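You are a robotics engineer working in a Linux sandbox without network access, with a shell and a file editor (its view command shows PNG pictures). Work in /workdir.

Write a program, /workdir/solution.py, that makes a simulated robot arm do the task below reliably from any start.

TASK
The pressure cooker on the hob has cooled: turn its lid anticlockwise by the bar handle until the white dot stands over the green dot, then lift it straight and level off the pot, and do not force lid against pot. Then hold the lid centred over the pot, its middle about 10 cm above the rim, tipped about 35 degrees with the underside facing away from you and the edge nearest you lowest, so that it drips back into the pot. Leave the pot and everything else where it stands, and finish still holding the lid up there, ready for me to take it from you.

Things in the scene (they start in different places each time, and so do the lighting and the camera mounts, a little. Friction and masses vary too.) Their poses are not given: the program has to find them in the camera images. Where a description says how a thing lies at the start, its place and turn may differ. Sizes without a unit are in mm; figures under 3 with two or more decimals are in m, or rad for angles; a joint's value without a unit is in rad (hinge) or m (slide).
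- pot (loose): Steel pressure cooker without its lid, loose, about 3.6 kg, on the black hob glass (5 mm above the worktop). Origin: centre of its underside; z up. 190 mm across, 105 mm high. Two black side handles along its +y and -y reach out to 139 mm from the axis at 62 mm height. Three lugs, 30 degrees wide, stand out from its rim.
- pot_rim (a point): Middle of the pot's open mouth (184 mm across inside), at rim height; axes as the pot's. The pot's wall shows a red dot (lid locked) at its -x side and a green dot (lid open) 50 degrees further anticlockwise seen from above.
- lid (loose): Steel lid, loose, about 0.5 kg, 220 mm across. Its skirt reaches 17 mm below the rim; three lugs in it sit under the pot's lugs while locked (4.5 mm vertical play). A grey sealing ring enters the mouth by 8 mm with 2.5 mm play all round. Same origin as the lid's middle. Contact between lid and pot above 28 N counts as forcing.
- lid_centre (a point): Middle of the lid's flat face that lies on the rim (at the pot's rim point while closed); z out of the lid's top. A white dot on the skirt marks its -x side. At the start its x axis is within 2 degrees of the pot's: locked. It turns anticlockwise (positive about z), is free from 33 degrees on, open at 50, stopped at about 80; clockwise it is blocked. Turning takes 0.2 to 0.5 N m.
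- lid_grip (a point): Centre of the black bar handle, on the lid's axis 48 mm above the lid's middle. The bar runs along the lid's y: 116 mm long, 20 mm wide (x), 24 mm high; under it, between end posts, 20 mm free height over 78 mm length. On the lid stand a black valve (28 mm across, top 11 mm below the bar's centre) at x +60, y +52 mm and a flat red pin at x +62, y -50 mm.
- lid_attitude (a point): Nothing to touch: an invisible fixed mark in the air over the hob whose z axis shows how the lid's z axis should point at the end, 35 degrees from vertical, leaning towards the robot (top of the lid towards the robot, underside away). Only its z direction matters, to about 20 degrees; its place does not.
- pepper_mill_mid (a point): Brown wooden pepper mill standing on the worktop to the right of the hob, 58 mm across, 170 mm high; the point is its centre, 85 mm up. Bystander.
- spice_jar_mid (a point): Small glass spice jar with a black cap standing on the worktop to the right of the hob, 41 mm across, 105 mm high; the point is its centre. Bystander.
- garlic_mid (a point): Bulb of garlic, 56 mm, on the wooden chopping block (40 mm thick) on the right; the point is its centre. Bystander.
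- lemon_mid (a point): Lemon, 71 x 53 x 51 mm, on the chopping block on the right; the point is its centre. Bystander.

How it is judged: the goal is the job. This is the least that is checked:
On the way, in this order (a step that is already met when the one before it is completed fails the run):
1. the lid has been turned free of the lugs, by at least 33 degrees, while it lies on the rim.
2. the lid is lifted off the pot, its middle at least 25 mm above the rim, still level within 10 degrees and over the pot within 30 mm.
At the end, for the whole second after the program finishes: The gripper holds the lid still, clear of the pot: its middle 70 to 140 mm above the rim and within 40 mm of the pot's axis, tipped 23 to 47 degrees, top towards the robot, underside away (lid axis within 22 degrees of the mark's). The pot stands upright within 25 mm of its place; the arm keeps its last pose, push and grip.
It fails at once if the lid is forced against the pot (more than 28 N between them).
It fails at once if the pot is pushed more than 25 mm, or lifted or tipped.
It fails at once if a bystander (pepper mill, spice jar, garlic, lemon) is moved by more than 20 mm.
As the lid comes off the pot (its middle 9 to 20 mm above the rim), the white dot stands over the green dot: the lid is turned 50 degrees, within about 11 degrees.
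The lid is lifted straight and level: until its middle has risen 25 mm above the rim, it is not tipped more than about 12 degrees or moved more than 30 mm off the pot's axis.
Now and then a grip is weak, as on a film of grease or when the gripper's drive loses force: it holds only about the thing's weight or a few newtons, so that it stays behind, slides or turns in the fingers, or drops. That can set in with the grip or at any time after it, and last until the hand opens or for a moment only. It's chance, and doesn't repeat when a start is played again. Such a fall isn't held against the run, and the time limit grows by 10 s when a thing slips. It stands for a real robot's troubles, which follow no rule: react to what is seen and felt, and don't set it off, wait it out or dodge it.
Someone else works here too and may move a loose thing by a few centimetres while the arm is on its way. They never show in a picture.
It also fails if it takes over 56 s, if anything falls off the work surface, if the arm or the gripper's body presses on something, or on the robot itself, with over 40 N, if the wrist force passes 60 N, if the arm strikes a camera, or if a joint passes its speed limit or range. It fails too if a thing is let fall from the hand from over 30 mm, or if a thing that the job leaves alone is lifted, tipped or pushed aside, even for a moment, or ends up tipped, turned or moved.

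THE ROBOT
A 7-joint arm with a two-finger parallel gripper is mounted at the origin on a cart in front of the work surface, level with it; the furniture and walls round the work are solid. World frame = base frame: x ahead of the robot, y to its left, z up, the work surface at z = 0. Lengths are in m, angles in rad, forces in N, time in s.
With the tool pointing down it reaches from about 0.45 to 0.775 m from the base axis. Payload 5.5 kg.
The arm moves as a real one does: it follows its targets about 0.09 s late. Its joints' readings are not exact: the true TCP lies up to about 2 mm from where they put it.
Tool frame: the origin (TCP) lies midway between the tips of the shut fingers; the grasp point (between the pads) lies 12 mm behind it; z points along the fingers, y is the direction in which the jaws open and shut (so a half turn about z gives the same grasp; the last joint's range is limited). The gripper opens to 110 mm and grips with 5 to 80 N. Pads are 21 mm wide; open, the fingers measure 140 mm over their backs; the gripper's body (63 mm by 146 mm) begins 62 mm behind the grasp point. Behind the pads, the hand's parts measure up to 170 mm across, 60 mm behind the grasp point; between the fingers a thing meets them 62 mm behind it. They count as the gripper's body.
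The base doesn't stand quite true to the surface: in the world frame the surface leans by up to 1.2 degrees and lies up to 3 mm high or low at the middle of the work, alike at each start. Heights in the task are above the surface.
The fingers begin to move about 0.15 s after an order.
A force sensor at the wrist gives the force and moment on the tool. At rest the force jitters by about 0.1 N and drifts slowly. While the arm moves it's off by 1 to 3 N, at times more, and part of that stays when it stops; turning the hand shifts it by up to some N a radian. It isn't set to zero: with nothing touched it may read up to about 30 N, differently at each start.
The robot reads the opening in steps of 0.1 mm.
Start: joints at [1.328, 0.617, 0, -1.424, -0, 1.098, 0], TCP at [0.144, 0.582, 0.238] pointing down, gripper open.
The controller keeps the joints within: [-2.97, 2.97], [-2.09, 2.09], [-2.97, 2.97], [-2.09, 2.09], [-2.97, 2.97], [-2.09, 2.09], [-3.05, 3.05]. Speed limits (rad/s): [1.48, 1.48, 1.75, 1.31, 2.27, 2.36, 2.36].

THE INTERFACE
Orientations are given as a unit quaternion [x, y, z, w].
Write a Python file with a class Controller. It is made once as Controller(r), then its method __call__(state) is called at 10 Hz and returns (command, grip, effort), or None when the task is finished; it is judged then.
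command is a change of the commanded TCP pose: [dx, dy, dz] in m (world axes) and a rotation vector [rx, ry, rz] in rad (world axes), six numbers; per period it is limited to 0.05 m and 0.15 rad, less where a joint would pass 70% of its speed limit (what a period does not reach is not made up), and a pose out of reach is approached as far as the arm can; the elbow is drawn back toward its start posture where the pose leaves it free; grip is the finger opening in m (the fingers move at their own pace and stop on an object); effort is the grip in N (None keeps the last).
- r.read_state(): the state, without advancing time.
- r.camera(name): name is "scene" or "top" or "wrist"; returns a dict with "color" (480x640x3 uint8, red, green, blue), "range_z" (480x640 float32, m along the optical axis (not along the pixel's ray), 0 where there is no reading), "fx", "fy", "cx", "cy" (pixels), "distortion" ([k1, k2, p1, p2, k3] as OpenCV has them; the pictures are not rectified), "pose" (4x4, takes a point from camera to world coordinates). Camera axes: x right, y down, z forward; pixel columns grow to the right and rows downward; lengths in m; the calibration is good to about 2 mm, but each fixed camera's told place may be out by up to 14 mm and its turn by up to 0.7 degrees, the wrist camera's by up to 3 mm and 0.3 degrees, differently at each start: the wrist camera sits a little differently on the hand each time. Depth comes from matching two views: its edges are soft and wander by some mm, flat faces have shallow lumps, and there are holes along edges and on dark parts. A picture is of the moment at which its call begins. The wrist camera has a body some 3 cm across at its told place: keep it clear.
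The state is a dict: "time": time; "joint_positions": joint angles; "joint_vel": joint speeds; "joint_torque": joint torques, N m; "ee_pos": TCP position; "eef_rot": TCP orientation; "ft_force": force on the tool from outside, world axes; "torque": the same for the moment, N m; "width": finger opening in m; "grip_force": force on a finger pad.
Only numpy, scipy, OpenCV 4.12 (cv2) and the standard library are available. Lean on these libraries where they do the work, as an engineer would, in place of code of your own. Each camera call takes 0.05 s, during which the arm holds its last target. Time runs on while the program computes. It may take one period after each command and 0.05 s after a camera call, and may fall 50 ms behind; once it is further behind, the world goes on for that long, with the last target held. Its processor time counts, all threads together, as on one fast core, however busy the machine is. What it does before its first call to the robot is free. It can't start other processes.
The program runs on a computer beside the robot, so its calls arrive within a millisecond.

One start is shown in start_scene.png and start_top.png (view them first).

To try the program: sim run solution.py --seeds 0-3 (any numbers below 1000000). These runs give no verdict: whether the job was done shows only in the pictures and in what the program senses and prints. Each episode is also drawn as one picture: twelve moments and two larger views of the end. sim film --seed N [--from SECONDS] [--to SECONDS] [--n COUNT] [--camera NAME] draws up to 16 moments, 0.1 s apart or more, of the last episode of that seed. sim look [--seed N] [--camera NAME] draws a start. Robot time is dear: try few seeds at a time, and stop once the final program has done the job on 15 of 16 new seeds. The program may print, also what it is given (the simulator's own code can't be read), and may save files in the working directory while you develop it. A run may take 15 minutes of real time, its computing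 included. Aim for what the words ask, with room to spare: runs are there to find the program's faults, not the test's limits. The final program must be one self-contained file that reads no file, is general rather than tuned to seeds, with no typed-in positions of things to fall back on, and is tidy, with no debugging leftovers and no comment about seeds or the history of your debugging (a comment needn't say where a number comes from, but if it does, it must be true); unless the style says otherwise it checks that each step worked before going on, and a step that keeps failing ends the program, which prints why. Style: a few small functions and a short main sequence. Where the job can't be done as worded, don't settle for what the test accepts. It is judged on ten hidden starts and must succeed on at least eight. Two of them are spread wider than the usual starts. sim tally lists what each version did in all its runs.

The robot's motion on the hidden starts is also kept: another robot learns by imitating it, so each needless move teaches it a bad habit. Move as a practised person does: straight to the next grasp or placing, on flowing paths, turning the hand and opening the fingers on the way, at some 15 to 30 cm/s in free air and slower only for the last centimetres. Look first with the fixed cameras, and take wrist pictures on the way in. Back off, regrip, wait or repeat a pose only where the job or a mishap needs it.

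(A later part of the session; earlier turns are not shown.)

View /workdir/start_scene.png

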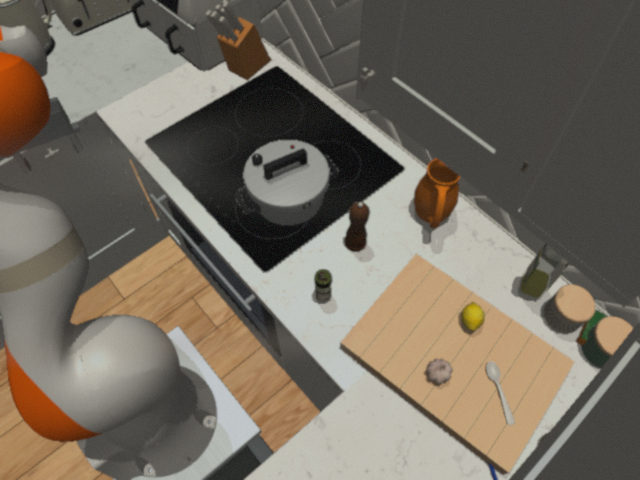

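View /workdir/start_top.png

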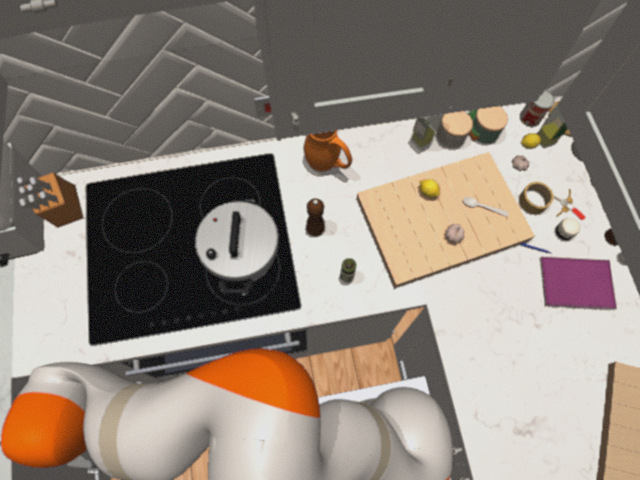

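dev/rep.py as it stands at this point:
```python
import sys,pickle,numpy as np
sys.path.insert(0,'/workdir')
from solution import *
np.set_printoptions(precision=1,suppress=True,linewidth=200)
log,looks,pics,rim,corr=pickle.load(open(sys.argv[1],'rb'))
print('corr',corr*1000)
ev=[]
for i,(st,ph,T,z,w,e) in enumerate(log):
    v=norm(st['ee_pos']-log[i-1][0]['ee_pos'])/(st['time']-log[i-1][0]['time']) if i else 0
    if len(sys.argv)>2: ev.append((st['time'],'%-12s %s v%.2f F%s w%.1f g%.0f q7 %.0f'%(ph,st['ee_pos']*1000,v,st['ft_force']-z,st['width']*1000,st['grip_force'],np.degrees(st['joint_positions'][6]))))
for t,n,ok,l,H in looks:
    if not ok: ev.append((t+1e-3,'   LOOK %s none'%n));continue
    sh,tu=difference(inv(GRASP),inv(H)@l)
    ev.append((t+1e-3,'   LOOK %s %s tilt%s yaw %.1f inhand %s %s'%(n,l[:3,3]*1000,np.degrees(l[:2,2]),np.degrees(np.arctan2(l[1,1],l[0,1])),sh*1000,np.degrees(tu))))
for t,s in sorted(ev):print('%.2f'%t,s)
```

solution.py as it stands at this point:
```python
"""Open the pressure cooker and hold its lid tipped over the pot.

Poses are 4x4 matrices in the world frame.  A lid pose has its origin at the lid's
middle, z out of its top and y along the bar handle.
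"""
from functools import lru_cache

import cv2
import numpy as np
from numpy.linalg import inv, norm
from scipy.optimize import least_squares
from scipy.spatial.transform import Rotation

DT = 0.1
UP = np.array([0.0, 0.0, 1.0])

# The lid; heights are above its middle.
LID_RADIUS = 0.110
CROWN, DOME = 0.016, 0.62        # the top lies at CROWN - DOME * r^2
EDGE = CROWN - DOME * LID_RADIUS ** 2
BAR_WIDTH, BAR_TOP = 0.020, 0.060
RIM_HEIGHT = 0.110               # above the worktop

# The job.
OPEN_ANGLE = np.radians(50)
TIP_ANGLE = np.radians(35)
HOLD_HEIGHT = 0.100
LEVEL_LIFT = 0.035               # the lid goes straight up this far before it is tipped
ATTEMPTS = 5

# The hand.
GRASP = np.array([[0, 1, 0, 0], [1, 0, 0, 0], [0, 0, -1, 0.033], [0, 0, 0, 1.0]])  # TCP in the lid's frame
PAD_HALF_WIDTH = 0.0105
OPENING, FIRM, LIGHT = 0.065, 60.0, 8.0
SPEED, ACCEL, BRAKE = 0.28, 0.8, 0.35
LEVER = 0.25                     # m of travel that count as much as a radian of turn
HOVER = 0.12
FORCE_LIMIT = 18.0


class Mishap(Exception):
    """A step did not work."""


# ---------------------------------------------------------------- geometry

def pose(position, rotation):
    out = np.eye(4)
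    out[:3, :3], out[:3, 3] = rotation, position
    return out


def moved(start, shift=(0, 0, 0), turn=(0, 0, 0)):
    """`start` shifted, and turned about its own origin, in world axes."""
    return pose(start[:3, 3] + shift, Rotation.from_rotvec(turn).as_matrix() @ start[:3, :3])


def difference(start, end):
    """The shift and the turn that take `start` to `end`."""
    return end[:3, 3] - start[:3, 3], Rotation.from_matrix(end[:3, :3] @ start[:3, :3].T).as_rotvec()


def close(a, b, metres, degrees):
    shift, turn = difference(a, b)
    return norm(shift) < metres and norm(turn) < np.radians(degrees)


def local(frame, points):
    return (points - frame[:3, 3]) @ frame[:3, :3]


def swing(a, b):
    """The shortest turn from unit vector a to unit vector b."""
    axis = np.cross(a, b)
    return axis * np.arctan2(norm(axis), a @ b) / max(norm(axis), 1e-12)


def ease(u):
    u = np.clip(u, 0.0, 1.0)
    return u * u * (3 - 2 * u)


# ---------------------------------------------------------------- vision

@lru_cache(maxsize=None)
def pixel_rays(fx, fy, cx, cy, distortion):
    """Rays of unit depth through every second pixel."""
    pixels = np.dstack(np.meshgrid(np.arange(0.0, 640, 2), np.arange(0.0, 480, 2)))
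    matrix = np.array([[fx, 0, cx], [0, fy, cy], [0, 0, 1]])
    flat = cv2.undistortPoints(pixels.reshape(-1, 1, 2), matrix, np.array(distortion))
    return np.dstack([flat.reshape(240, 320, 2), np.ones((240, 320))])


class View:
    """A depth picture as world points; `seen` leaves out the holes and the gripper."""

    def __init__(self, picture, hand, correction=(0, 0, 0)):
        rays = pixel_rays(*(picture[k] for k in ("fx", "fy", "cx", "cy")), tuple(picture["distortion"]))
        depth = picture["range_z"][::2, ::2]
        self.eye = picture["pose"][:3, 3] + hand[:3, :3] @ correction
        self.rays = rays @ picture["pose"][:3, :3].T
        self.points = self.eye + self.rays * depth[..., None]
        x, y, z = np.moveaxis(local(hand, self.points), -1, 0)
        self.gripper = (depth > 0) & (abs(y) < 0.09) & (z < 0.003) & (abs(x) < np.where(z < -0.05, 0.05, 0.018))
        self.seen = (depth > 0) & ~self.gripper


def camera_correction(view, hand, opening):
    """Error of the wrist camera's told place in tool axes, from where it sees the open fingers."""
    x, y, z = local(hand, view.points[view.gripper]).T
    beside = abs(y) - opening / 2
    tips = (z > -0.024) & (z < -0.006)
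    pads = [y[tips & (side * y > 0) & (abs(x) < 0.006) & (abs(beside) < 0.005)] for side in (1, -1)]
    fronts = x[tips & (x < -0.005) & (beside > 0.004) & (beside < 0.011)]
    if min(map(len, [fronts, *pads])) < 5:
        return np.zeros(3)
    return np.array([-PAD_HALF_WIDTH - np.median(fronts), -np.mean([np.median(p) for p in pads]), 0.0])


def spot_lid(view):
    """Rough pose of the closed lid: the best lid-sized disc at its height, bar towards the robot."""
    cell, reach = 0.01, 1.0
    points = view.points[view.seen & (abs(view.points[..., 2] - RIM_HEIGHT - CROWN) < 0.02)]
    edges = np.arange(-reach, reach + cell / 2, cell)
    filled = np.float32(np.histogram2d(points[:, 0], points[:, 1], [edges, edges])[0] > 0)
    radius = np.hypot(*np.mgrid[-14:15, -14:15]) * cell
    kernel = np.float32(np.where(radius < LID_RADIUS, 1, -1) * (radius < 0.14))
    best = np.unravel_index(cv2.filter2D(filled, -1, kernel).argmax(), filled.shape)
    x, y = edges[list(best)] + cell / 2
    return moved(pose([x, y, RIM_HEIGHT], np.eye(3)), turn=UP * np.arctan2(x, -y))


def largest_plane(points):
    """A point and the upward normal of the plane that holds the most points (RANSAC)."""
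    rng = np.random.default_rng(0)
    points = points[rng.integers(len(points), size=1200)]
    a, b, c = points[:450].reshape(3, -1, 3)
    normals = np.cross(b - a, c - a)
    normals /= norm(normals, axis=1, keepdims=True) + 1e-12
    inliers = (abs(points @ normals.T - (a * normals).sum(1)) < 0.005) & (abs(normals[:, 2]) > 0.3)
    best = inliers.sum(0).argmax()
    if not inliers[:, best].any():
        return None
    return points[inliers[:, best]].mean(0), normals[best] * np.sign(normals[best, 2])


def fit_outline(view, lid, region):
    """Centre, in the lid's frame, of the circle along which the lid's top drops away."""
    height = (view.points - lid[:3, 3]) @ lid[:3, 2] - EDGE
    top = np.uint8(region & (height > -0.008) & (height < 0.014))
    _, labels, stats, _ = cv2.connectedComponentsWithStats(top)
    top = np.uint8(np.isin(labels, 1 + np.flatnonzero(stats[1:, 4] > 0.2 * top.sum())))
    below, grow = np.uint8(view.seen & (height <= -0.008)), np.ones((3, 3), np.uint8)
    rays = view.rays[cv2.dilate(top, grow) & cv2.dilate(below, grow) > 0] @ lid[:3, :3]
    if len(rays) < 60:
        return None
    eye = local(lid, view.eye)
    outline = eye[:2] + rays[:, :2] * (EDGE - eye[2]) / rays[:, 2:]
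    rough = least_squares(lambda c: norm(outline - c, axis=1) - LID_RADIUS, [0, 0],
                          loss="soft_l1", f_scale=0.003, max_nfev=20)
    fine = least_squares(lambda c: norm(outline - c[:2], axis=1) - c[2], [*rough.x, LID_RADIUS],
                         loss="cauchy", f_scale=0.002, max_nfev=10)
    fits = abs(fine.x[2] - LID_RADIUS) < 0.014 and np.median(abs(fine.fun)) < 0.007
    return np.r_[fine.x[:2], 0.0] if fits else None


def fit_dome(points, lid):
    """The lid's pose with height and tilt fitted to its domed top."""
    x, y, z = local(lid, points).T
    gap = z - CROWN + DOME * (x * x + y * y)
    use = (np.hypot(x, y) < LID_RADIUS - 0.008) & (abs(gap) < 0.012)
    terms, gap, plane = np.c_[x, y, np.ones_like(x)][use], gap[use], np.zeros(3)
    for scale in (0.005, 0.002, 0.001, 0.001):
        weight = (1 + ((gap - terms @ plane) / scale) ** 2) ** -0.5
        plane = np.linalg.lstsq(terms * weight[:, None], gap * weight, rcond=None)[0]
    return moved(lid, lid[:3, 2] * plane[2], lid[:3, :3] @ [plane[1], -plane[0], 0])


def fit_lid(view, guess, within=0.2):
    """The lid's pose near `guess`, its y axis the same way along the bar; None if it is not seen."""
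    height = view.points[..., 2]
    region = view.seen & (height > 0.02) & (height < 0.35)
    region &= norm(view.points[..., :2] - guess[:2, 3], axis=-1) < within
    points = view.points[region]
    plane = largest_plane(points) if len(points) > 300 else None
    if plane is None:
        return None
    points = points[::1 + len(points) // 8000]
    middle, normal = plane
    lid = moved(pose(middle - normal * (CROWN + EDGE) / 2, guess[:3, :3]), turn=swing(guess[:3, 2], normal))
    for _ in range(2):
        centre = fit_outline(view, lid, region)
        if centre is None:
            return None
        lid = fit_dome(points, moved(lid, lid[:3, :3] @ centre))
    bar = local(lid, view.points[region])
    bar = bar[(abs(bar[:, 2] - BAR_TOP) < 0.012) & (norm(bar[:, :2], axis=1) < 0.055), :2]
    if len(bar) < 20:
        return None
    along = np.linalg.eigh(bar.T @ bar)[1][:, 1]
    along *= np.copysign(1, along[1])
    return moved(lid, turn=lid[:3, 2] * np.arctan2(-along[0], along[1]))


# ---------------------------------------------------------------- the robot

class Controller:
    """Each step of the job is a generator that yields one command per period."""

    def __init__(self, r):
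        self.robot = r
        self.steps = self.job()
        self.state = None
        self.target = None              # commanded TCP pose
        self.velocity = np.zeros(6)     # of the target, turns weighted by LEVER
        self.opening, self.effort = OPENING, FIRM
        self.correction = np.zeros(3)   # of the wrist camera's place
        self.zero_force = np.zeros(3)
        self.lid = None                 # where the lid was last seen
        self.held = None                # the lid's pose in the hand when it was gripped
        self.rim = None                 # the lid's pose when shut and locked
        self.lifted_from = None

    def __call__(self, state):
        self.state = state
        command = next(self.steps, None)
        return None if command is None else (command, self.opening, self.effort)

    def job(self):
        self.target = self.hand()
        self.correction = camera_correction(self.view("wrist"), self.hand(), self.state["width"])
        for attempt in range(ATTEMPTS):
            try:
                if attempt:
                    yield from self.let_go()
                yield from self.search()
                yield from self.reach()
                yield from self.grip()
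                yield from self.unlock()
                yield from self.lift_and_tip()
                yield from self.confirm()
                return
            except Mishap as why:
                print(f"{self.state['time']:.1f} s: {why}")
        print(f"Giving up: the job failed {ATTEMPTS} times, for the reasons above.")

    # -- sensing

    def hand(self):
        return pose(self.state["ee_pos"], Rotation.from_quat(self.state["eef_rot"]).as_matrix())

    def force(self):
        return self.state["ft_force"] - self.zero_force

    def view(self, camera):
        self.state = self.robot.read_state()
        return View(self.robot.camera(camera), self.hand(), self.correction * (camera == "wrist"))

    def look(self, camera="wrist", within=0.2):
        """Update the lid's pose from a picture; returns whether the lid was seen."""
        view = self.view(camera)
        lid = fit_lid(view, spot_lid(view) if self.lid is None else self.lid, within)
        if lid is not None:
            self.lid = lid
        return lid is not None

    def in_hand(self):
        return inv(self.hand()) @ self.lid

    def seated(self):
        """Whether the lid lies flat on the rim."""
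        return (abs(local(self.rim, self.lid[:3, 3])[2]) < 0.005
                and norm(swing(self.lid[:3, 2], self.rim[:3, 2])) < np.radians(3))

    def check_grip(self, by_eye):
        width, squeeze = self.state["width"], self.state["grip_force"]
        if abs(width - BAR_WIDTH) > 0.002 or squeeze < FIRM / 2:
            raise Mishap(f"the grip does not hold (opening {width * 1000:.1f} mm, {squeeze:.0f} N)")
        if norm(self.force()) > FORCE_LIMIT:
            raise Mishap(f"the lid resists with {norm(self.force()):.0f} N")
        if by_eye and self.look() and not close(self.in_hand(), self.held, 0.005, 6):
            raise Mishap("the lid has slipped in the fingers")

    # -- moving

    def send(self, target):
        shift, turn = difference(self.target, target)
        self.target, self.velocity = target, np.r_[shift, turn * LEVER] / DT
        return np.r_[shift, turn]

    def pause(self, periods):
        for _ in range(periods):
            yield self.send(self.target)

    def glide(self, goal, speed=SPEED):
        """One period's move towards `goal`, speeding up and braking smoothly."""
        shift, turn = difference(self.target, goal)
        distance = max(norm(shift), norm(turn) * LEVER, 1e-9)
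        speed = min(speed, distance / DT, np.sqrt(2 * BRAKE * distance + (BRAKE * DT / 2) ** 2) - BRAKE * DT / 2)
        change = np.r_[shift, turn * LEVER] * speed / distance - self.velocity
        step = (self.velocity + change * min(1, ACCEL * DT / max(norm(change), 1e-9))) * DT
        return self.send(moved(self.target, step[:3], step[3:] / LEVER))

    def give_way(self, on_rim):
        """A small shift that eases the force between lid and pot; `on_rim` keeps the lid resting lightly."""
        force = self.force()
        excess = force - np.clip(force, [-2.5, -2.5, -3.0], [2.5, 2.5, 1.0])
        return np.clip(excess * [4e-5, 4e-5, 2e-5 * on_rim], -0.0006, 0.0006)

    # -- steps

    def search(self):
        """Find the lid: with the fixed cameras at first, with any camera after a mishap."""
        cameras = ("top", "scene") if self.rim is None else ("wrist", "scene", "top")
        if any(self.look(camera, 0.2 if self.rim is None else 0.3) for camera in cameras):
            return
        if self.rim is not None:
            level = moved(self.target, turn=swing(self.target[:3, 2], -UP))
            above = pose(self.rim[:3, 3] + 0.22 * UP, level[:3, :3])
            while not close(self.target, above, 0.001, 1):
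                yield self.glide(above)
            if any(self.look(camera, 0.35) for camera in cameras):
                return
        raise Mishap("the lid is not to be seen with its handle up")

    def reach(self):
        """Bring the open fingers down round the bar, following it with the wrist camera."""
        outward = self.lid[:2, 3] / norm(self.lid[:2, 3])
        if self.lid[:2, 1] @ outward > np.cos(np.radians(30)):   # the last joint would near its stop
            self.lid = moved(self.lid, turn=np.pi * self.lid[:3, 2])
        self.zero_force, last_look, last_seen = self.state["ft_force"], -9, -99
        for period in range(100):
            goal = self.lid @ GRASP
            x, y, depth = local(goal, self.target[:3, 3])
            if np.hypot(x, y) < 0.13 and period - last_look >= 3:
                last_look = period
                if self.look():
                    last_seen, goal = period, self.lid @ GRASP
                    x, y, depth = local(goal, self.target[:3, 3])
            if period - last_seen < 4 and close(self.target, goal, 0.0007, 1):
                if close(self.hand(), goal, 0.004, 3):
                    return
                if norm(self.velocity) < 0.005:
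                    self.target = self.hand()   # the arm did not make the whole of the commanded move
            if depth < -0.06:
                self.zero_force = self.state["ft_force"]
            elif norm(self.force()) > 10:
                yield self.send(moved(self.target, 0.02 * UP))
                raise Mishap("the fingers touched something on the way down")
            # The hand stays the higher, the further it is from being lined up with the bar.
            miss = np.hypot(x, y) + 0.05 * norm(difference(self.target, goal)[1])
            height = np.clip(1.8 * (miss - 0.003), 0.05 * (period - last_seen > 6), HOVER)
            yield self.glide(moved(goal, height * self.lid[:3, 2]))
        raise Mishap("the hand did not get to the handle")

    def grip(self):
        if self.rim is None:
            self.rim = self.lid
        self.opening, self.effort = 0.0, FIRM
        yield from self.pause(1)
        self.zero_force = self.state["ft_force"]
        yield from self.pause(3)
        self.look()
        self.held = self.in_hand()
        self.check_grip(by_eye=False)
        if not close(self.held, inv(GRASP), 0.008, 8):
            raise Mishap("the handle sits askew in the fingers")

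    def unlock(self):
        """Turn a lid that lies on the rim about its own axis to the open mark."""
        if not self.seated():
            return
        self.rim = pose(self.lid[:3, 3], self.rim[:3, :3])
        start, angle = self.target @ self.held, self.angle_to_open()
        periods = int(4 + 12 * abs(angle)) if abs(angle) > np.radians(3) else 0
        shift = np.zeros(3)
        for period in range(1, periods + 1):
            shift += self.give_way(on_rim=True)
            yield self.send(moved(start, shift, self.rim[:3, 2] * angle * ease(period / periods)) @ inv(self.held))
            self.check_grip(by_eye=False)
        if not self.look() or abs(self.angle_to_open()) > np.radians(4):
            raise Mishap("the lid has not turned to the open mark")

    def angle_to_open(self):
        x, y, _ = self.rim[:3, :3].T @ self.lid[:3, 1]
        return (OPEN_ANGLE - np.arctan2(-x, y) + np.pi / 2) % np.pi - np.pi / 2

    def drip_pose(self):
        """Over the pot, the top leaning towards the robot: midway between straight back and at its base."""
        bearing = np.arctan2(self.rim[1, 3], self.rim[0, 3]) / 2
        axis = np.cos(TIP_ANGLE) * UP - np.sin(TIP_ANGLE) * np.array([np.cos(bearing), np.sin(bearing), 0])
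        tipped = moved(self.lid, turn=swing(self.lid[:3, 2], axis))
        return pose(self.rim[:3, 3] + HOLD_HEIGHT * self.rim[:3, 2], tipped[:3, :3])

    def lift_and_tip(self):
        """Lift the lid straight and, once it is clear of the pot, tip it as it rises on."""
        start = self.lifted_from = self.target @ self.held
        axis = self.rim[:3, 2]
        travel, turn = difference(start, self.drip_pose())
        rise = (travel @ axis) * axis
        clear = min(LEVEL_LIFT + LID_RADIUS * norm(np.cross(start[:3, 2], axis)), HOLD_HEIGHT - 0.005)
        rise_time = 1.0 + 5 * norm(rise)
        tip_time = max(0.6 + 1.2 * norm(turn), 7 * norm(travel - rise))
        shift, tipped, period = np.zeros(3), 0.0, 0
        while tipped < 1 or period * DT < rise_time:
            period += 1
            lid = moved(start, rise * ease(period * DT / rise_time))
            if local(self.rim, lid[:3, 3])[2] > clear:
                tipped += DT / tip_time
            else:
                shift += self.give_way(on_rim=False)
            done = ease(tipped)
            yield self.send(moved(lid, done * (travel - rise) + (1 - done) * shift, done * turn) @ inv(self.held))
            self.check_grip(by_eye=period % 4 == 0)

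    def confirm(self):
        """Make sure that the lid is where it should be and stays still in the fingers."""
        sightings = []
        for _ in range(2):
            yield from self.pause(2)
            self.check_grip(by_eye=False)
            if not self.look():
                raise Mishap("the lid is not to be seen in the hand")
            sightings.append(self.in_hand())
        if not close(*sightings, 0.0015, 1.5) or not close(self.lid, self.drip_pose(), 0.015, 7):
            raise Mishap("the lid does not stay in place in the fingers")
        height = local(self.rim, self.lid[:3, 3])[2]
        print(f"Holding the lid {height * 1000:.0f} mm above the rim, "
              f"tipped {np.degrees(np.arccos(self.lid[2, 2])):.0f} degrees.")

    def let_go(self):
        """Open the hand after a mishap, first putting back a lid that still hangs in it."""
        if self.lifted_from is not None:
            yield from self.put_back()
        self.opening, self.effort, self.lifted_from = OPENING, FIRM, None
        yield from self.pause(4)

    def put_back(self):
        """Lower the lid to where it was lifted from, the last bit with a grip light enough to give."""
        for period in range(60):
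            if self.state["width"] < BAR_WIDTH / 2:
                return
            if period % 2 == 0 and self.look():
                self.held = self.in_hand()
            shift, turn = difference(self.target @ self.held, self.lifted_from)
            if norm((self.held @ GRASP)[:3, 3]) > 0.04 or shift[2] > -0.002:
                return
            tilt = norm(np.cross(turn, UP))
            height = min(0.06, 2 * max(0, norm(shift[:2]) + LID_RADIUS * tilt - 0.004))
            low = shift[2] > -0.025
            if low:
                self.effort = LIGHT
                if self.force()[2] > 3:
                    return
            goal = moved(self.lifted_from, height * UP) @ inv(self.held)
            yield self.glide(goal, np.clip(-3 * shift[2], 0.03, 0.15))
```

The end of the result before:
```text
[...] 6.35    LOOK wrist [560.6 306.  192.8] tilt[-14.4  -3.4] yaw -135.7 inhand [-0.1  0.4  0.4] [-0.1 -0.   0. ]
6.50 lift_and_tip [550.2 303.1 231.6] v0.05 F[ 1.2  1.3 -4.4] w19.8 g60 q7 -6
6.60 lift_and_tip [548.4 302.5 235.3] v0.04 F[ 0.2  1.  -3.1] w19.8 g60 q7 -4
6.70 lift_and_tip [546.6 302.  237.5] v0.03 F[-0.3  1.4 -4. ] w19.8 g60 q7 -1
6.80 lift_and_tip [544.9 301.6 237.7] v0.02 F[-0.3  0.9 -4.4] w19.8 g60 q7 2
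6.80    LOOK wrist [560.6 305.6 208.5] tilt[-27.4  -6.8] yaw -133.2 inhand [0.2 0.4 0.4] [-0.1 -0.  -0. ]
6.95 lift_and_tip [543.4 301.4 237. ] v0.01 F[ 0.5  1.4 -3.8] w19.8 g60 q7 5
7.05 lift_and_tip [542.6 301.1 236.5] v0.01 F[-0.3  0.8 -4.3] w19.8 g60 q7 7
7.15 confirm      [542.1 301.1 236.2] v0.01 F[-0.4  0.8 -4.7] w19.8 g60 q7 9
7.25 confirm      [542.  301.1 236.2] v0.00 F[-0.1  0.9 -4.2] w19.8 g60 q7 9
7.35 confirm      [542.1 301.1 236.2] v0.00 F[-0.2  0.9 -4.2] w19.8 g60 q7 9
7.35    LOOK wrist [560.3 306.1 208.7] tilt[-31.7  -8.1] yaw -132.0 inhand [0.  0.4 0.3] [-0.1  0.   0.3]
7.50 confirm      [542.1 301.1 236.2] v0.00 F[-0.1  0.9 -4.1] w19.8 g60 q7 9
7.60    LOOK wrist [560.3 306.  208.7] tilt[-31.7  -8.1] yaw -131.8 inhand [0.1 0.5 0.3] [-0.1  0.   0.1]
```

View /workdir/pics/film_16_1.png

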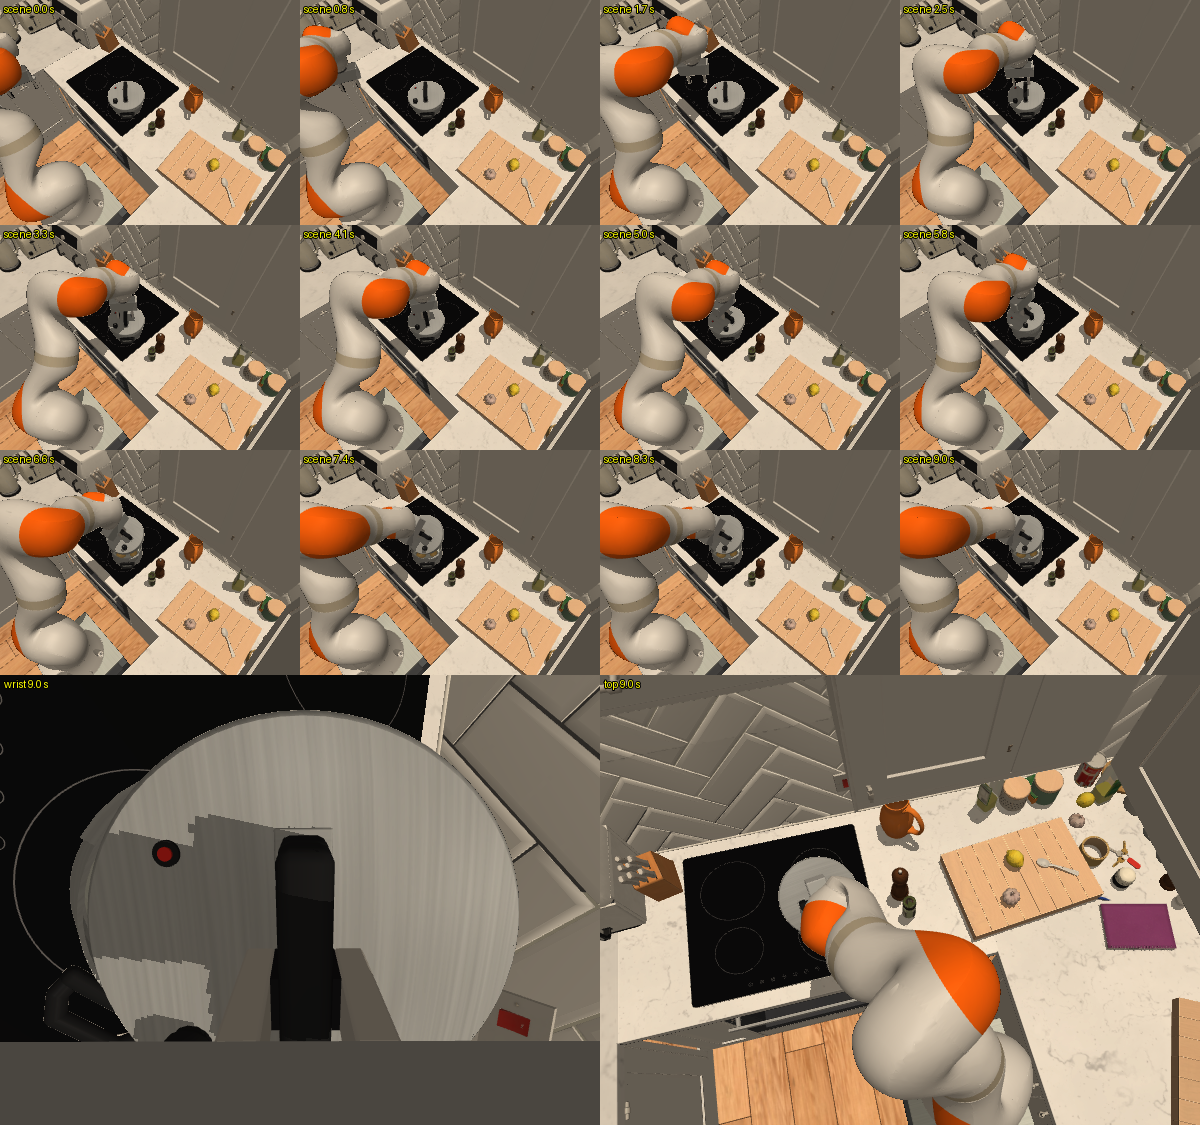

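```bash
cd /workdir; cat > dev/potyaw.py <<'E'
import sys,pickle,numpy as np
sys.path.insert(0,'/workdir')
from solution import *
np.set_printoptions(precision=2,suppress=True,linewidth=200)
for f in sys.argv[1:]:
    log,looks,pics,rim,corr=pickle.load(open(f,'rb'))
    o=[]
    for n,s,c in pics[2:]:
        if n!='wrist':continue
        H=pose(s['ee_pos'],Rotation.from_quat(s['eef_rot']).as_matrix())
        v=View(c,H,corr);q=local(rim,v.points[v.seen]);r=norm(q[:,:2],axis=1)
        q=q[(abs(q[:,2]+.04)<.012)&(r>.122)&(r<.145)]
        if len(q)>25:
            a=(np.degrees(np.arctan2(-q[:,0],q[:,1]))+90)%180-90
            o.append('%.1f:[%.0f %.0f]'%(s['time'],*np.percentile(a,[2,98])))
    print(f,*o)
    tz=np.array([s['torque'][2] for s,ph,*_ in log if ph=='unlock']);print('   tz',tz-tz[0])
E
python3 dev/potyaw.py dev/r_*.pkl
python3 - <<'E'
s=open('solution.py').read()
s=s.replace("""            height = np.clip(1.8 * (miss - 0.003), 0.05 * (period - last_seen > 6), HOVER)
""","""            height = np.clip(1.8 * (miss - 0.003), 0.05 * (period - last_seen > 6), HOVER)
            self.opening = NARROW if height < 0.002 and depth > -0.025 else OPENING
""")
s=s.replace("""        self.opening, self.effort = 0.0, FIRM
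        yield from self.pause(1)
        self.zero_force = self.state["ft_force"]
        yield from self.pause(3)
""","""        self.opening, self.effort = 0.0, LIGHT
        yield from self.pause(2)
        self.zero_force, self.effort = self.state["ft_force"], FIRM
        yield from self.pause(3)
""")
s=s.replace("OPENING, FIRM, LIGHT = 0.065, 60.0, 8.0","OPENING, NARROW = 0.065, 0.030\nFIRM, LIGHT = 60.0, 8.0")
open('solution.py','w').write(s)
E
mkdir -p dev/old; mv dev/r_*.pkl dev/old; python3 dev/mk.py "('lift_and_tip',16,'open',2)"; sim run dev/w.py --seeds 5-7
```

```text
dev/r_0_1295.pkl 1.6:[-17 57] 1.9:[-35 49] 2.3:[-66 48] 2.6:[-19 21] 3.0:[-55 45] 3.5:[-18 63] 5.0:[-33 19] 5.5:[-13 19] 6.8:[-17 -12]
   tz [ 0.   -0.09 -0.09 -0.09 -0.08 -0.07 -0.08 -0.08 -0.08 -0.08 -0.08 -0.08 -0.08 -0.08]
dev/r_1_1292.pkl 1.6:[-16 19] 1.9:[-46 20] 2.3:[-19 19] 2.6:[-19 19] 3.0:[-39 55] 3.5:[-19 50] 5.0:[-28 19] 5.5:[-13 20] 6.8:[-17 9] 7.3:[-18 9] 7.6:[-18 9]
   tz [ 0.   -0.07 -0.09 -0.08 -0.08 -0.08 -0.08 -0.08 -0.09 -0.1  -0.12 -0.11 -0.12 -0.12]
dev/r_2_1302.pkl 1.6:[-15 20] 1.9:[-18 20] 2.3:[-64 20] 2.6:[-46 20] 3.0:[-18 20] 3.5:[-49 21] 5.0:[-13 19] 5.5:[-12 19] 6.8:[-17 4] 7.3:[-17 11] 7.6:[-17 11]
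   tz [ 0.   -0.09 -0.09 -0.09 -0.08 -0.08 -0.08 -0.09 -0.1  -0.1  -0.1  -0.1  -0.12 -0.11]
dev/r_3_1293.pkl 1.5:[-18 20] 1.9:[-52 20] 2.2:[-17 19] 2.5:[-58 20] 2.9:[-17 21] 3.5:[-22 61] 4.9:[-33 20] 5.3:[-12 50] 6.7:[-17 6] 7.2:[-17 13] 7.5:[-16 14]
   tz [ 0.   -0.07 -0.06 -0.06 -0.06 -0.06 -0.04 -0.04 -0.03 -0.04 -0.04 -0.04 -0.04 -0.04]
seed 5: ran (13.85 s)
  peaks (forces smoothed over 0.04 s; joint_speed as a share of its limit): {'wrist_N': 5.54, 'joint_speed': 0.69}
  printed:
    fault at 6.7
    7.0 s: the grip does not hold (opening 28.5 mm, 0 N)
    Holding the lid 100 mm above the rim, tipped 37 degrees.
    end 12.4 /workdir/dev/r_1_1420.pkl
seed 6: stopped at 11.42 s: the force at the wrist passed 60 N (11.42 s)
  peaks (forces smoothed over 0.04 s; joint_speed as a share of its limit): {'wrist_N': 63.07, 'joint_speed': 0.7}
  printed:
    fault at 6.8
    7.0 s: the grip does not hold (opening 28.5 mm, 0 N)
seed 7: ran (13.4 s)
  peaks (forces smoothed over 0.04 s; joint_speed as a share of its limit): {'wrist_N': 6.17, 'joint_speed': 0.66}
  printed:
    fault at 6.4
    6.7 s: the grip does not hold (opening 28.5 mm, 0 N)
    Holding the lid 100 mm above the rim, tipped 35 degrees.
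    end 11.9 /workdir/dev/r_0_1422.pkl
seed 5 drawn, picture: /workdir/pics/film_19_5.png
seed 6 drawn, picture: /workdir/pics/film_19_6.png
seed 7 drawn, picture: /workdir/pics/film_19_7.png
3 run
```

View /workdir/pics/film_19_6.png

```bash
cd /workdir; ls dev; python3 dev/rep.py dev/r_1_1420.pkl v | awk '$1>2.7&&$1<3.9||$1>6.5'; python3 dev/rep.py dev/r_0_1422.pkl | awk '$1>6'; sim film --seed 6 --from 6.8 --to 11.4 --n 16
```

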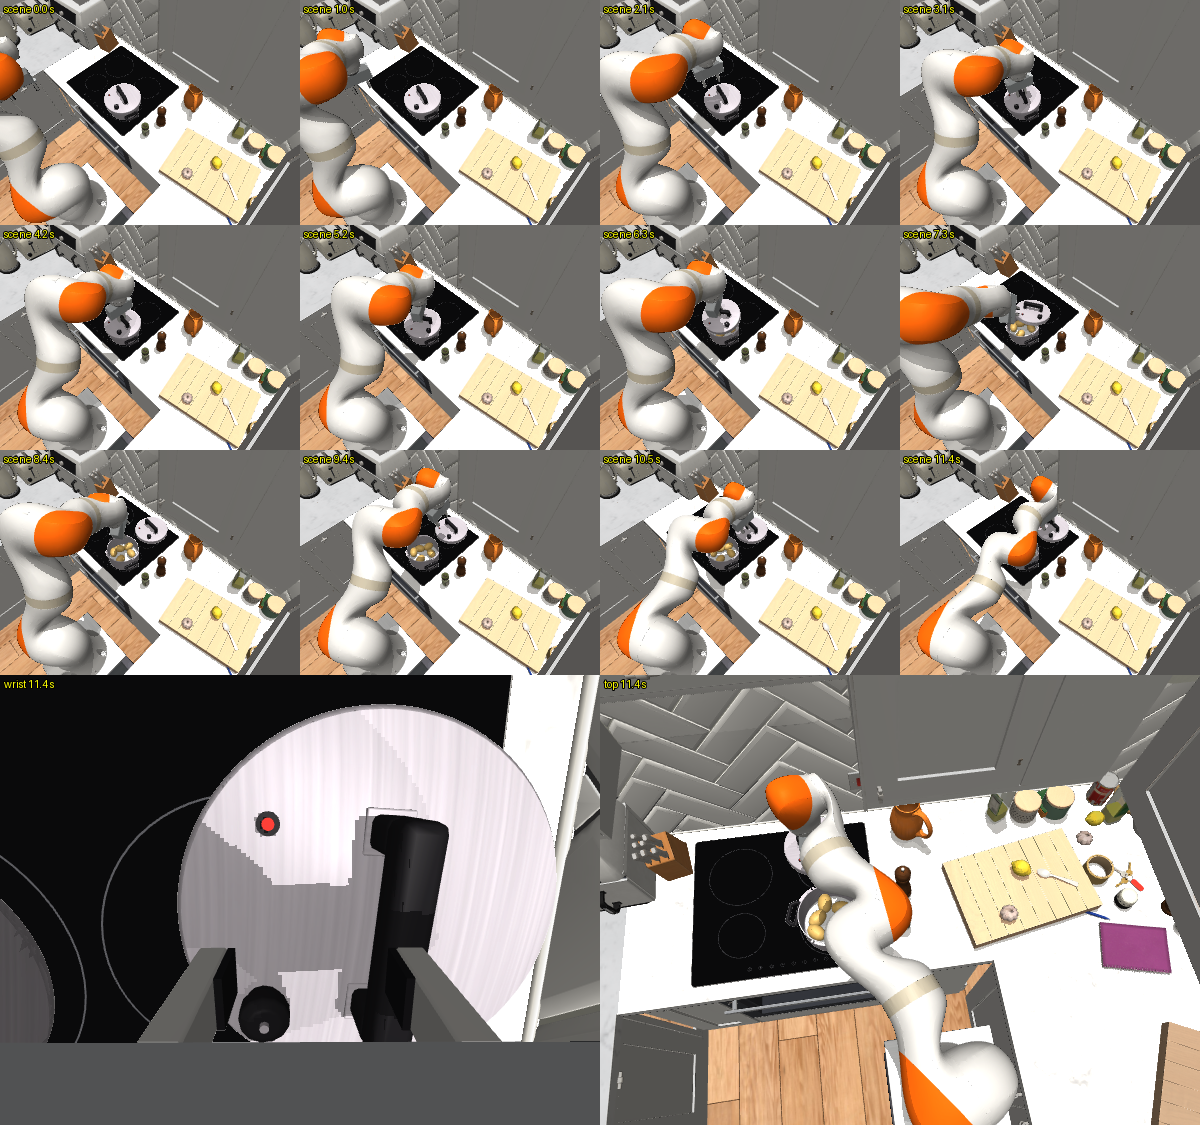

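```text
e0.pkl
geo.py
m.png
m2.png
mk.py
old
p_0_859.pkl
p_10_1232.pkl
p_1_1169.pkl
p_2_1167.pkl
p_3_1165.pkl
p_4_1168.pkl
p_5_1197.pkl
p_6_1200.pkl
p_7_1203.pkl
p_8_1206.pkl
p_9_1229.pkl
potyaw.py
probe.py
probe2.py
r_0_1422.pkl
r_1_1420.pkl
rep.py
show.py
show2.py
show3.py
t1.py
t2.py
w.py
corr [3.  0.8 0. ]
2.80 reach        [547.8 340.9 151.9] v0.10 F[-0.3 -0.1 -0.9] w65.0 g0 q7 -43
2.90 reach        [548.6 340.2 144.2] v0.08 F[-0.2 -0.2 -1.2] w55.9 g0 q7 -43
2.90    LOOK wrist [549.3 339.9 105.9] tilt[0.4 1.1] yaw -106.8 inhand [-0.6 -0.7  5.3] [-0.   0.   0.3]
3.05 grip         [549.2 340.  139.7] v0.03 F[-0.5 -0.3 -0.7] w31.3 g0 q7 -43
3.15 grip         [549.4 340.4 138.9] v0.01 F[-0.7  0.  -0.7] w30.2 g0 q7 -42
3.25 grip         [549.5 340.5 138.9] v0.00 F[0. 0. 0.] w20.9 g0 q7 -42
3.35 grip         [549.5 340.5 138.9] v0.00 F[-0.  -0.  -0.2] w19.7 g60 q7 -42
3.45 grip         [549.5 340.5 138.9] v0.00 F[ 0.  -0.1 -0.3] w19.7 g60 q7 -42
3.55 unlock       [549.5 340.5 138.9] v0.00 F[ 0.  -0.  -0.4] w19.7 g60 q7 -42
3.55    LOOK wrist [549.6 339.9 105.8] tilt[0.4 1.1] yaw -106.6 inhand [-0.1 -0.3  0.1] [-0.  -0.  -0.2]
3.70 unlock       [549.5 340.5 138.9] v0.00 F[ 0.1  0.1 -0.3] w19.7 g60 q7 -42
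3.80 unlock       [549.5 340.5 138.9] v0.00 F[ 0.1 -0.4 -0.5] w19.7 g60 q7 -43
6.60 lift_and_tip [537.8 337.8 231.6] v0.04 F[-2.3 -1.2 -5. ] w19.7 g60 q7 -77
6.70 lift_and_tip [536.  337.3 233.7] v0.03 F[-2.8 -1.3 -4. ] w19.7 g60 q7 -74
6.80 lift_and_tip [534.4 336.8 233.9] v0.02 F[-3.1 -2.  -5.3] w19.7 g60 q7 -71
6.80    LOOK wrist [550.  341.1 205.1] tilt[-27.3  -7.6] yaw -60.3 inhand [-0.   0.2 -0. ] [-0.  -0.1  0.6]
6.95 put_back     [533.  336.6 233.4] v0.01 F[-2.1 -1.  -1.6] w28.5 g0 q7 -67
6.95    LOOK wrist [551.2 342.9 172.7] tilt[-21.1  -5.4] yaw -58.8 inhand [-5.7 15.3 28.5] [-9.9 -2.4 -0.3]
7.10 put_back     [532.4 336.6 232.9] v0.01 F[-3.4 -1.7 -1.6] w29.9 g0 q7 -65
7.20 let_go       [533.1 336.6 232.2] v0.01 F[-4.3 -1.7 -1.9] w20.9 g0 q7 -66
7.20    LOOK wrist [551.7 343.8 119. ] tilt[2.1 2.9] yaw -57.6 inhand [-14.7  43.4  72.3] [-35.3  -8.3  -0.7]
7.35 let_go       [534.7 336.8 232.1] v0.01 F[-2.9 -1.7 -1.4] w0.9 g0 q7 -68
7.45 let_go       [534.7 336.9 232. ] v0.00 F[-3.2 -1.7 -1.6] w9.6 g0 q7 -68
7.55 let_go       [534.7 336.9 232. ] v0.00 F[-3.2 -1.6 -1.6] w46.0 g0 q7 -68
7.65 reach        [534.6 336.9 232. ] v0.00 F[-0.   0.1  0. ] w62.6 g0 q7 -68
7.65    LOOK wrist [551.7 343.8 119. ] tilt[2.  2.9] yaw -59.4 inhand [-14.7  42.6  72.2] [-34.4  -7.4   1.1]
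7.70    LOOK wrist [551.7 343.9 119. ] tilt[2.  2.9] yaw -59.5 inhand [-14.8  42.6  72.2] [-34.4  -7.3   1.2]
7.85 reach        [534.8 337.  232. ] v0.00 F[0. 0. 0.] w64.9 g0 q7 -69
7.95 reach        [536.4 337.7 232.6] v0.02 F[0. 0. 0.] w65.0 g0 q7 -71
8.05 reach        [539.1 339.1 233.2] v0.03 F[0. 0. 0.] w65.0 g0 q7 -75
8.05    LOOK wrist [552.5 343.8 118.7] tilt[2.2 2.9] yaw -59.5 inhand [-12.4  34.8  76.3] [-27.9  -6.1   0.9]
8.20 reach        [542.5 341.  232.4] v0.03 F[0. 0. 0.] w65.0 g0 q7 -79
8.30 reach        [545.5 342.6 227.8] v0.06 F[0. 0. 0.] w65.0 g0 q7 -81
8.40 reach        [548.3 344.  219.1] v0.09 F[ 0.6 -0.  -1.1] w65.0 g0 q7 -83
8.40    LOOK wrist [553.2 344.  118.4] tilt[2.3 3. ] yaw -59.3 inhand [-5.3 13.4 66.8] [-13.5  -3.    0.2]
8.55 reach        [550.5 344.9 206.6] v0.08 F[-0.1  0.2  0.6] w65.0 g0 q7 -84
8.65 reach        [552.1 345.5 194.2] v0.13 F[ 1.7  0.2 -0.9] w65.0 g0 q7 -85
8.75 reach        [553.2 345.6 181. ] v0.13 F[ 1.9 -0.3 -1.1] w65.0 g0 q7 -86
8.75    LOOK wrist [553.3 344.5 118.2] tilt[2.3 3. ] yaw -59.3 inhand [-1.5  1.1 29.8] [-4.2 -0.9  0.1]
8.90 reach        [553.8 345.6 168.8] v0.08 F[ 0.9 -0.3  0.5] w65.0 g0 q7 -86
9.00 reach        [554.1 345.7 160.5] v0.08 F[ 0.7 -0.3 -1.1] w55.9 g0 q7 -86
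9.10 grip         [554.2 345.8 154.3] v0.06 F[ 0.4 -0.2 -1.3] w33.6 g0 q7 -86
9.10    LOOK wrist [553.3 344.9 118.2] tilt[2.3 3. ] yaw -59.4 inhand [-0.9 -0.3  3.2] [-1.2 -0.3  0.1]
9.25 grip         [554.3 345.8 151.5] v0.02 F[ 1.1 -0.2 -0.8] w30.2 g0 q7 -86
9.35 grip         [554.3 345.8 151.5] v0.00 F[0. 0. 0.] w21.0 g5 q7 -86
9.45 grip         [554.3 345.7 151.5] v0.00 F[-6.1 -4.   1.6] w19.8 g60 q7 -86
9.55 grip         [554.3 345.7 151.5] v0.00 F[-6.1 -4.   1.6] w19.8 g60 q7 -86
9.65 lift_and_tip [554.3 345.7 151.5] v0.00 F[-6.  -4.1  1.7] w19.8 g60 q7 -87
9.65    LOOK wrist [552.5 344.5 118.2] tilt[2.2 2.9] yaw -59.5 inhand [-0.9  0.6  0.4] [-0.8 -0.3  0.2]
9.80 lift_and_tip [554.2 345.7 151.8] v0.00 F[-6.4 -3.9 -1. ] w19.7 g60 q7 -87
9.90 lift_and_tip [554.  345.7 153.5] v0.02 F[-6.4 -3.2 -3.8] w19.7 g60 q7 -87
10.00 lift_and_tip [553.9 345.7 157.2] v0.04 F[-6.4 -3.5 -3.8] w19.7 g60 q7 -87
10.10 lift_and_tip [553.8 345.8 162.8] v0.06 F[-6.4 -3.2 -3.6] w19.7 g60 q7 -87
10.10    LOOK wrist [552.3 344.7 129.5] tilt[2.  2.9] yaw -59.2 inhand [-0.9  0.3  0.4] [-0.5 -0.3 -0.1]
10.25 lift_and_tip [553.7 345.9 170.2] v0.05 F[-6.5 -3.9 -5.2] w19.7 g60 q7 -87
10.35 lift_and_tip [553.6 346.  177.7] v0.08 F[-6.4 -3.  -3.7] w19.7 g60 q7 -87
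10.45 lift_and_tip [553.2 345.9 186.4] v0.09 F[-6.3 -2.7 -3.7] w19.7 g60 q7 -87
10.55 lift_and_tip [552.3 345.6 195.5] v0.09 F[-6.1 -3.2 -3.7] w19.7 g60 q7 -86
10.55    LOOK wrist [552.6 345.2 161.9] tilt[-1.1  1.7] yaw -59.8 inhand [-0.8 -0.   0.6] [-0.  -0.3  0.6]
10.70 lift_and_tip [550.7 344.9 205.2] v0.07 F[-5.9 -3.4 -5. ] w19.7 g60 q7 -86
10.80 lift_and_tip [549.  344.2 213.1] v0.08 F[-5.8 -3.2 -3.7] w19.7 g60 q7 -85
10.90 lift_and_tip [546.9 343.2 220.9] v0.08 F[-7.4 -3.5 -3.3] w19.7 g60 q7 -84
11.00 lift_and_tip [544.7 342.1 227.4] v0.07 F[-6.9 -3.6 -3.4] w19.7 g60 q7 -82
11.00    LOOK wrist [552.2 344.2 194.7] tilt[-13.5  -2.5] yaw -60.0 inhand [-0.9 -0.   0.6] [-0.  -0.3  0.4]
11.15 lift_and_tip [542.2 340.8 232.7] v0.04 F[-5.4 -3.1 -4.4] w19.7 g60 q7 -80
11.25 lift_and_tip [540.1 339.6 235.2] v0.03 F[-7.5 -3.5 -3.9] w19.7 g60 q7 -78
11.35 lift_and_tip [538.  338.4 236. ] v0.03 F[-7.6 -4.  -4.3] w19.7 g60 q7 -75
11.45 lift_and_tip [535.9 337.3 235.4] v0.02 F[-8.5 -4.1 -4.5] w19.7 g60 q7 -72
11.45    LOOK wrist [551.3 342.2 206. ] tilt[-27.1  -7.2] yaw -61.2 inhand [-1.   0.2  0.6] [-0.  -0.3  0.5]
11.60 lift_and_tip [534.1 336.6 234.7] v0.01 F[-7.2 -3.2 -4.1] w19.7 g60 q7 -68
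11.70 lift_and_tip [532.9 335.9 233.9] v0.02 F[-8.5 -4.1 -4.9] w19.7 g60 q7 -65
11.80 lift_and_tip [531.9 335.6 233.5] v0.01 F[-9.2 -4.6 -5.4] w19.7 g60 q7 -64
11.90 confirm      [531.6 335.5 233.4] v0.00 F[-8.7 -4.4 -5.3] w19.7 g60 q7 -63
11.90    LOOK wrist [550.4 341.5 206.2] tilt[-32.8  -9.4] yaw -62.0 inhand [-0.8  0.2  0.6] [-0.1 -0.3  0.6]
12.05 confirm      [531.7 335.5 233.4] v0.00 F[-8.3 -4.1 -5.1] w19.7 g60 q7 -63
12.15 confirm      [531.7 335.4 233.4] v0.00 F[-8.3 -4.1 -5. ] w19.7 g60 q7 -63
12.15    LOOK wrist [550.6 341.5 206.3] tilt[-32.9  -9.5] yaw -62.3 inhand [-0.8  0.2  0.6] [-0.1 -0.3  1. ]
12.30 confirm      [531.7 335.4 233.4] v0.00 F[-8.3 -4.1 -5.2] w19.7 g60 q7 -63
12.40    LOOK wrist [550.5 341.5 206.3] tilt[-32.9  -9.5] yaw -62.0 inhand [-0.9  0.2  0.6] [-0.1 -0.3  0.6]
corr [ 0.9 -0.6  0. ]
6.05    LOOK wrist [496.  418.2 190.4] tilt[-14.3  -4.5] yaw -41.3 inhand [-0.5  0.3  0.1] [ 0. -0. -0.]
6.50    LOOK wrist [496.3 418.2 206.3] tilt[-26.7  -9.5] yaw -43.7 inhand [-0.3  0.2  0.1] [-0.  -0.1 -0.3]
6.65    LOOK wrist [496.3 419.9 171.7] tilt[-22.1  -5.4] yaw -42.5 inhand [-10.4  15.4  29.9] [-9.1 -2.5 -1.2]
6.90    LOOK wrist [494.5 422.2 119.6] tilt[-0.5  4. ] yaw -42.3 inhand [-27.5  40.5  71.5] [-32.  -13.    0.5]
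7.35    LOOK wrist [494.5 422.  119.6] tilt[-0.4  4. ] yaw -43.1 inhand [-27.1  40.   71.4] [-31.2 -12.2   1.2]
7.40    LOOK wrist [494.7 421.9 119.6] tilt[-0.4  3.9] yaw -44.0 inhand [-26.9  39.9  71.5] [-31.3 -11.9   2.1]
7.75    LOOK wrist [495.4 422.  119.4] tilt[-0.3  4. ] yaw -43.9 inhand [-21.9  31.5  74.6] [-25.   -9.8   1.5]
8.10    LOOK wrist [496.3 422.8 119.3] tilt[-0.2  4. ] yaw -42.7 inhand [-8.4 10.1 61.7] [-11.2  -4.6  -0.6]
8.45    LOOK wrist [496.6 423.4 119.2] tilt[-0.2  4. ] yaw -42.8 inhand [-1.6  0.  25. ] [-2.9 -1.2 -0.1]
8.80    LOOK wrist [496.8 423.7 119.3] tilt[-0.2  4. ] yaw -43.0 inhand [-0.4 -0.5  1.7] [-0.6 -0.2  0.2]
9.35    LOOK wrist [496.3 423.2 119.3] tilt[-0.2  3.9] yaw -43.0 inhand [-0.4  0.3  0.3] [-0.3 -0.2  0.1]
9.80    LOOK wrist [496.2 423.5 130.5] tilt[-0.3  3.9] yaw -42.7 inhand [-0.5  0.2  0.3] [-0.2 -0.2 -0.1]
10.25    LOOK wrist [496.5 423.7 163.1] tilt[-2.8  2.7] yaw -43.0 inhand [-0.5  0.3  0.3] [-0.2 -0.2  0.2]
10.70    LOOK wrist [496.5 421.8 195.7] tilt[-14.5  -2.9] yaw -44.1 inhand [-0.4  0.6  0.3] [-0.2 -0.2  0.7]
11.15    LOOK wrist [496.4 419.2 206.8] tilt[-26.8  -9.1] yaw -45.6 inhand [-0.6  0.5  0.3] [-0.2 -0.2  0.5]
11.70    LOOK wrist [496.  418.3 207. ] tilt[-31.2 -11.5] yaw -47.1 inhand [-0.4  0.5  0.3] [-0.2 -0.2  1. ]
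11.95    LOOK wrist [496.  418.3 207. ] tilt[-31.2 -11.5] yaw -46.8 inhand [-0.4  0.5  0.3] [-0.2 -0.2  0.6]
picture: /workdir/pics/part_0_6.png
```

View /workdir/pics/part_0_6.png

```bash
cd /workdir; sim film --seed 6 --from 6.7 --to 8.2 --n 16 --camera wrist
```

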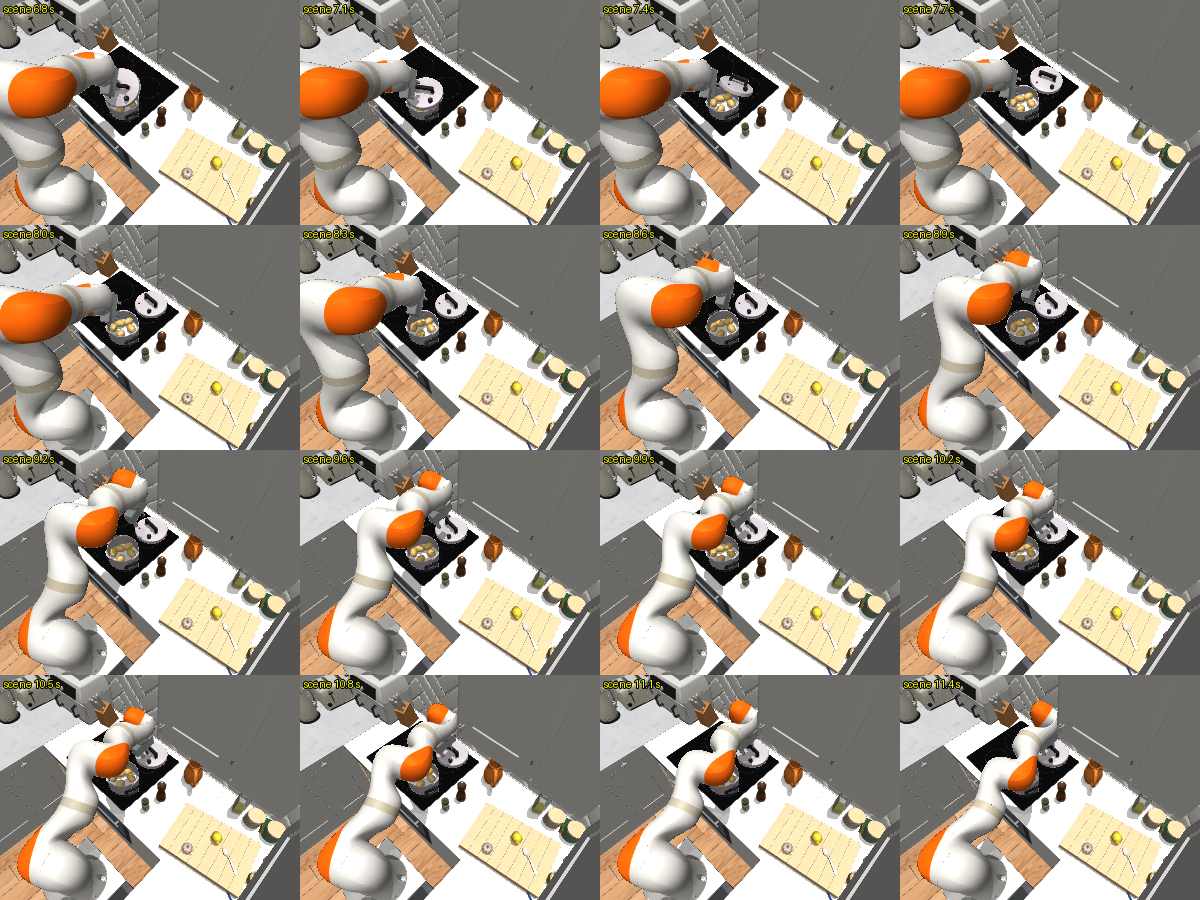

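```text
picture: /workdir/pics/part_1_6.png
```

View /workdir/pics/part_1_6.png

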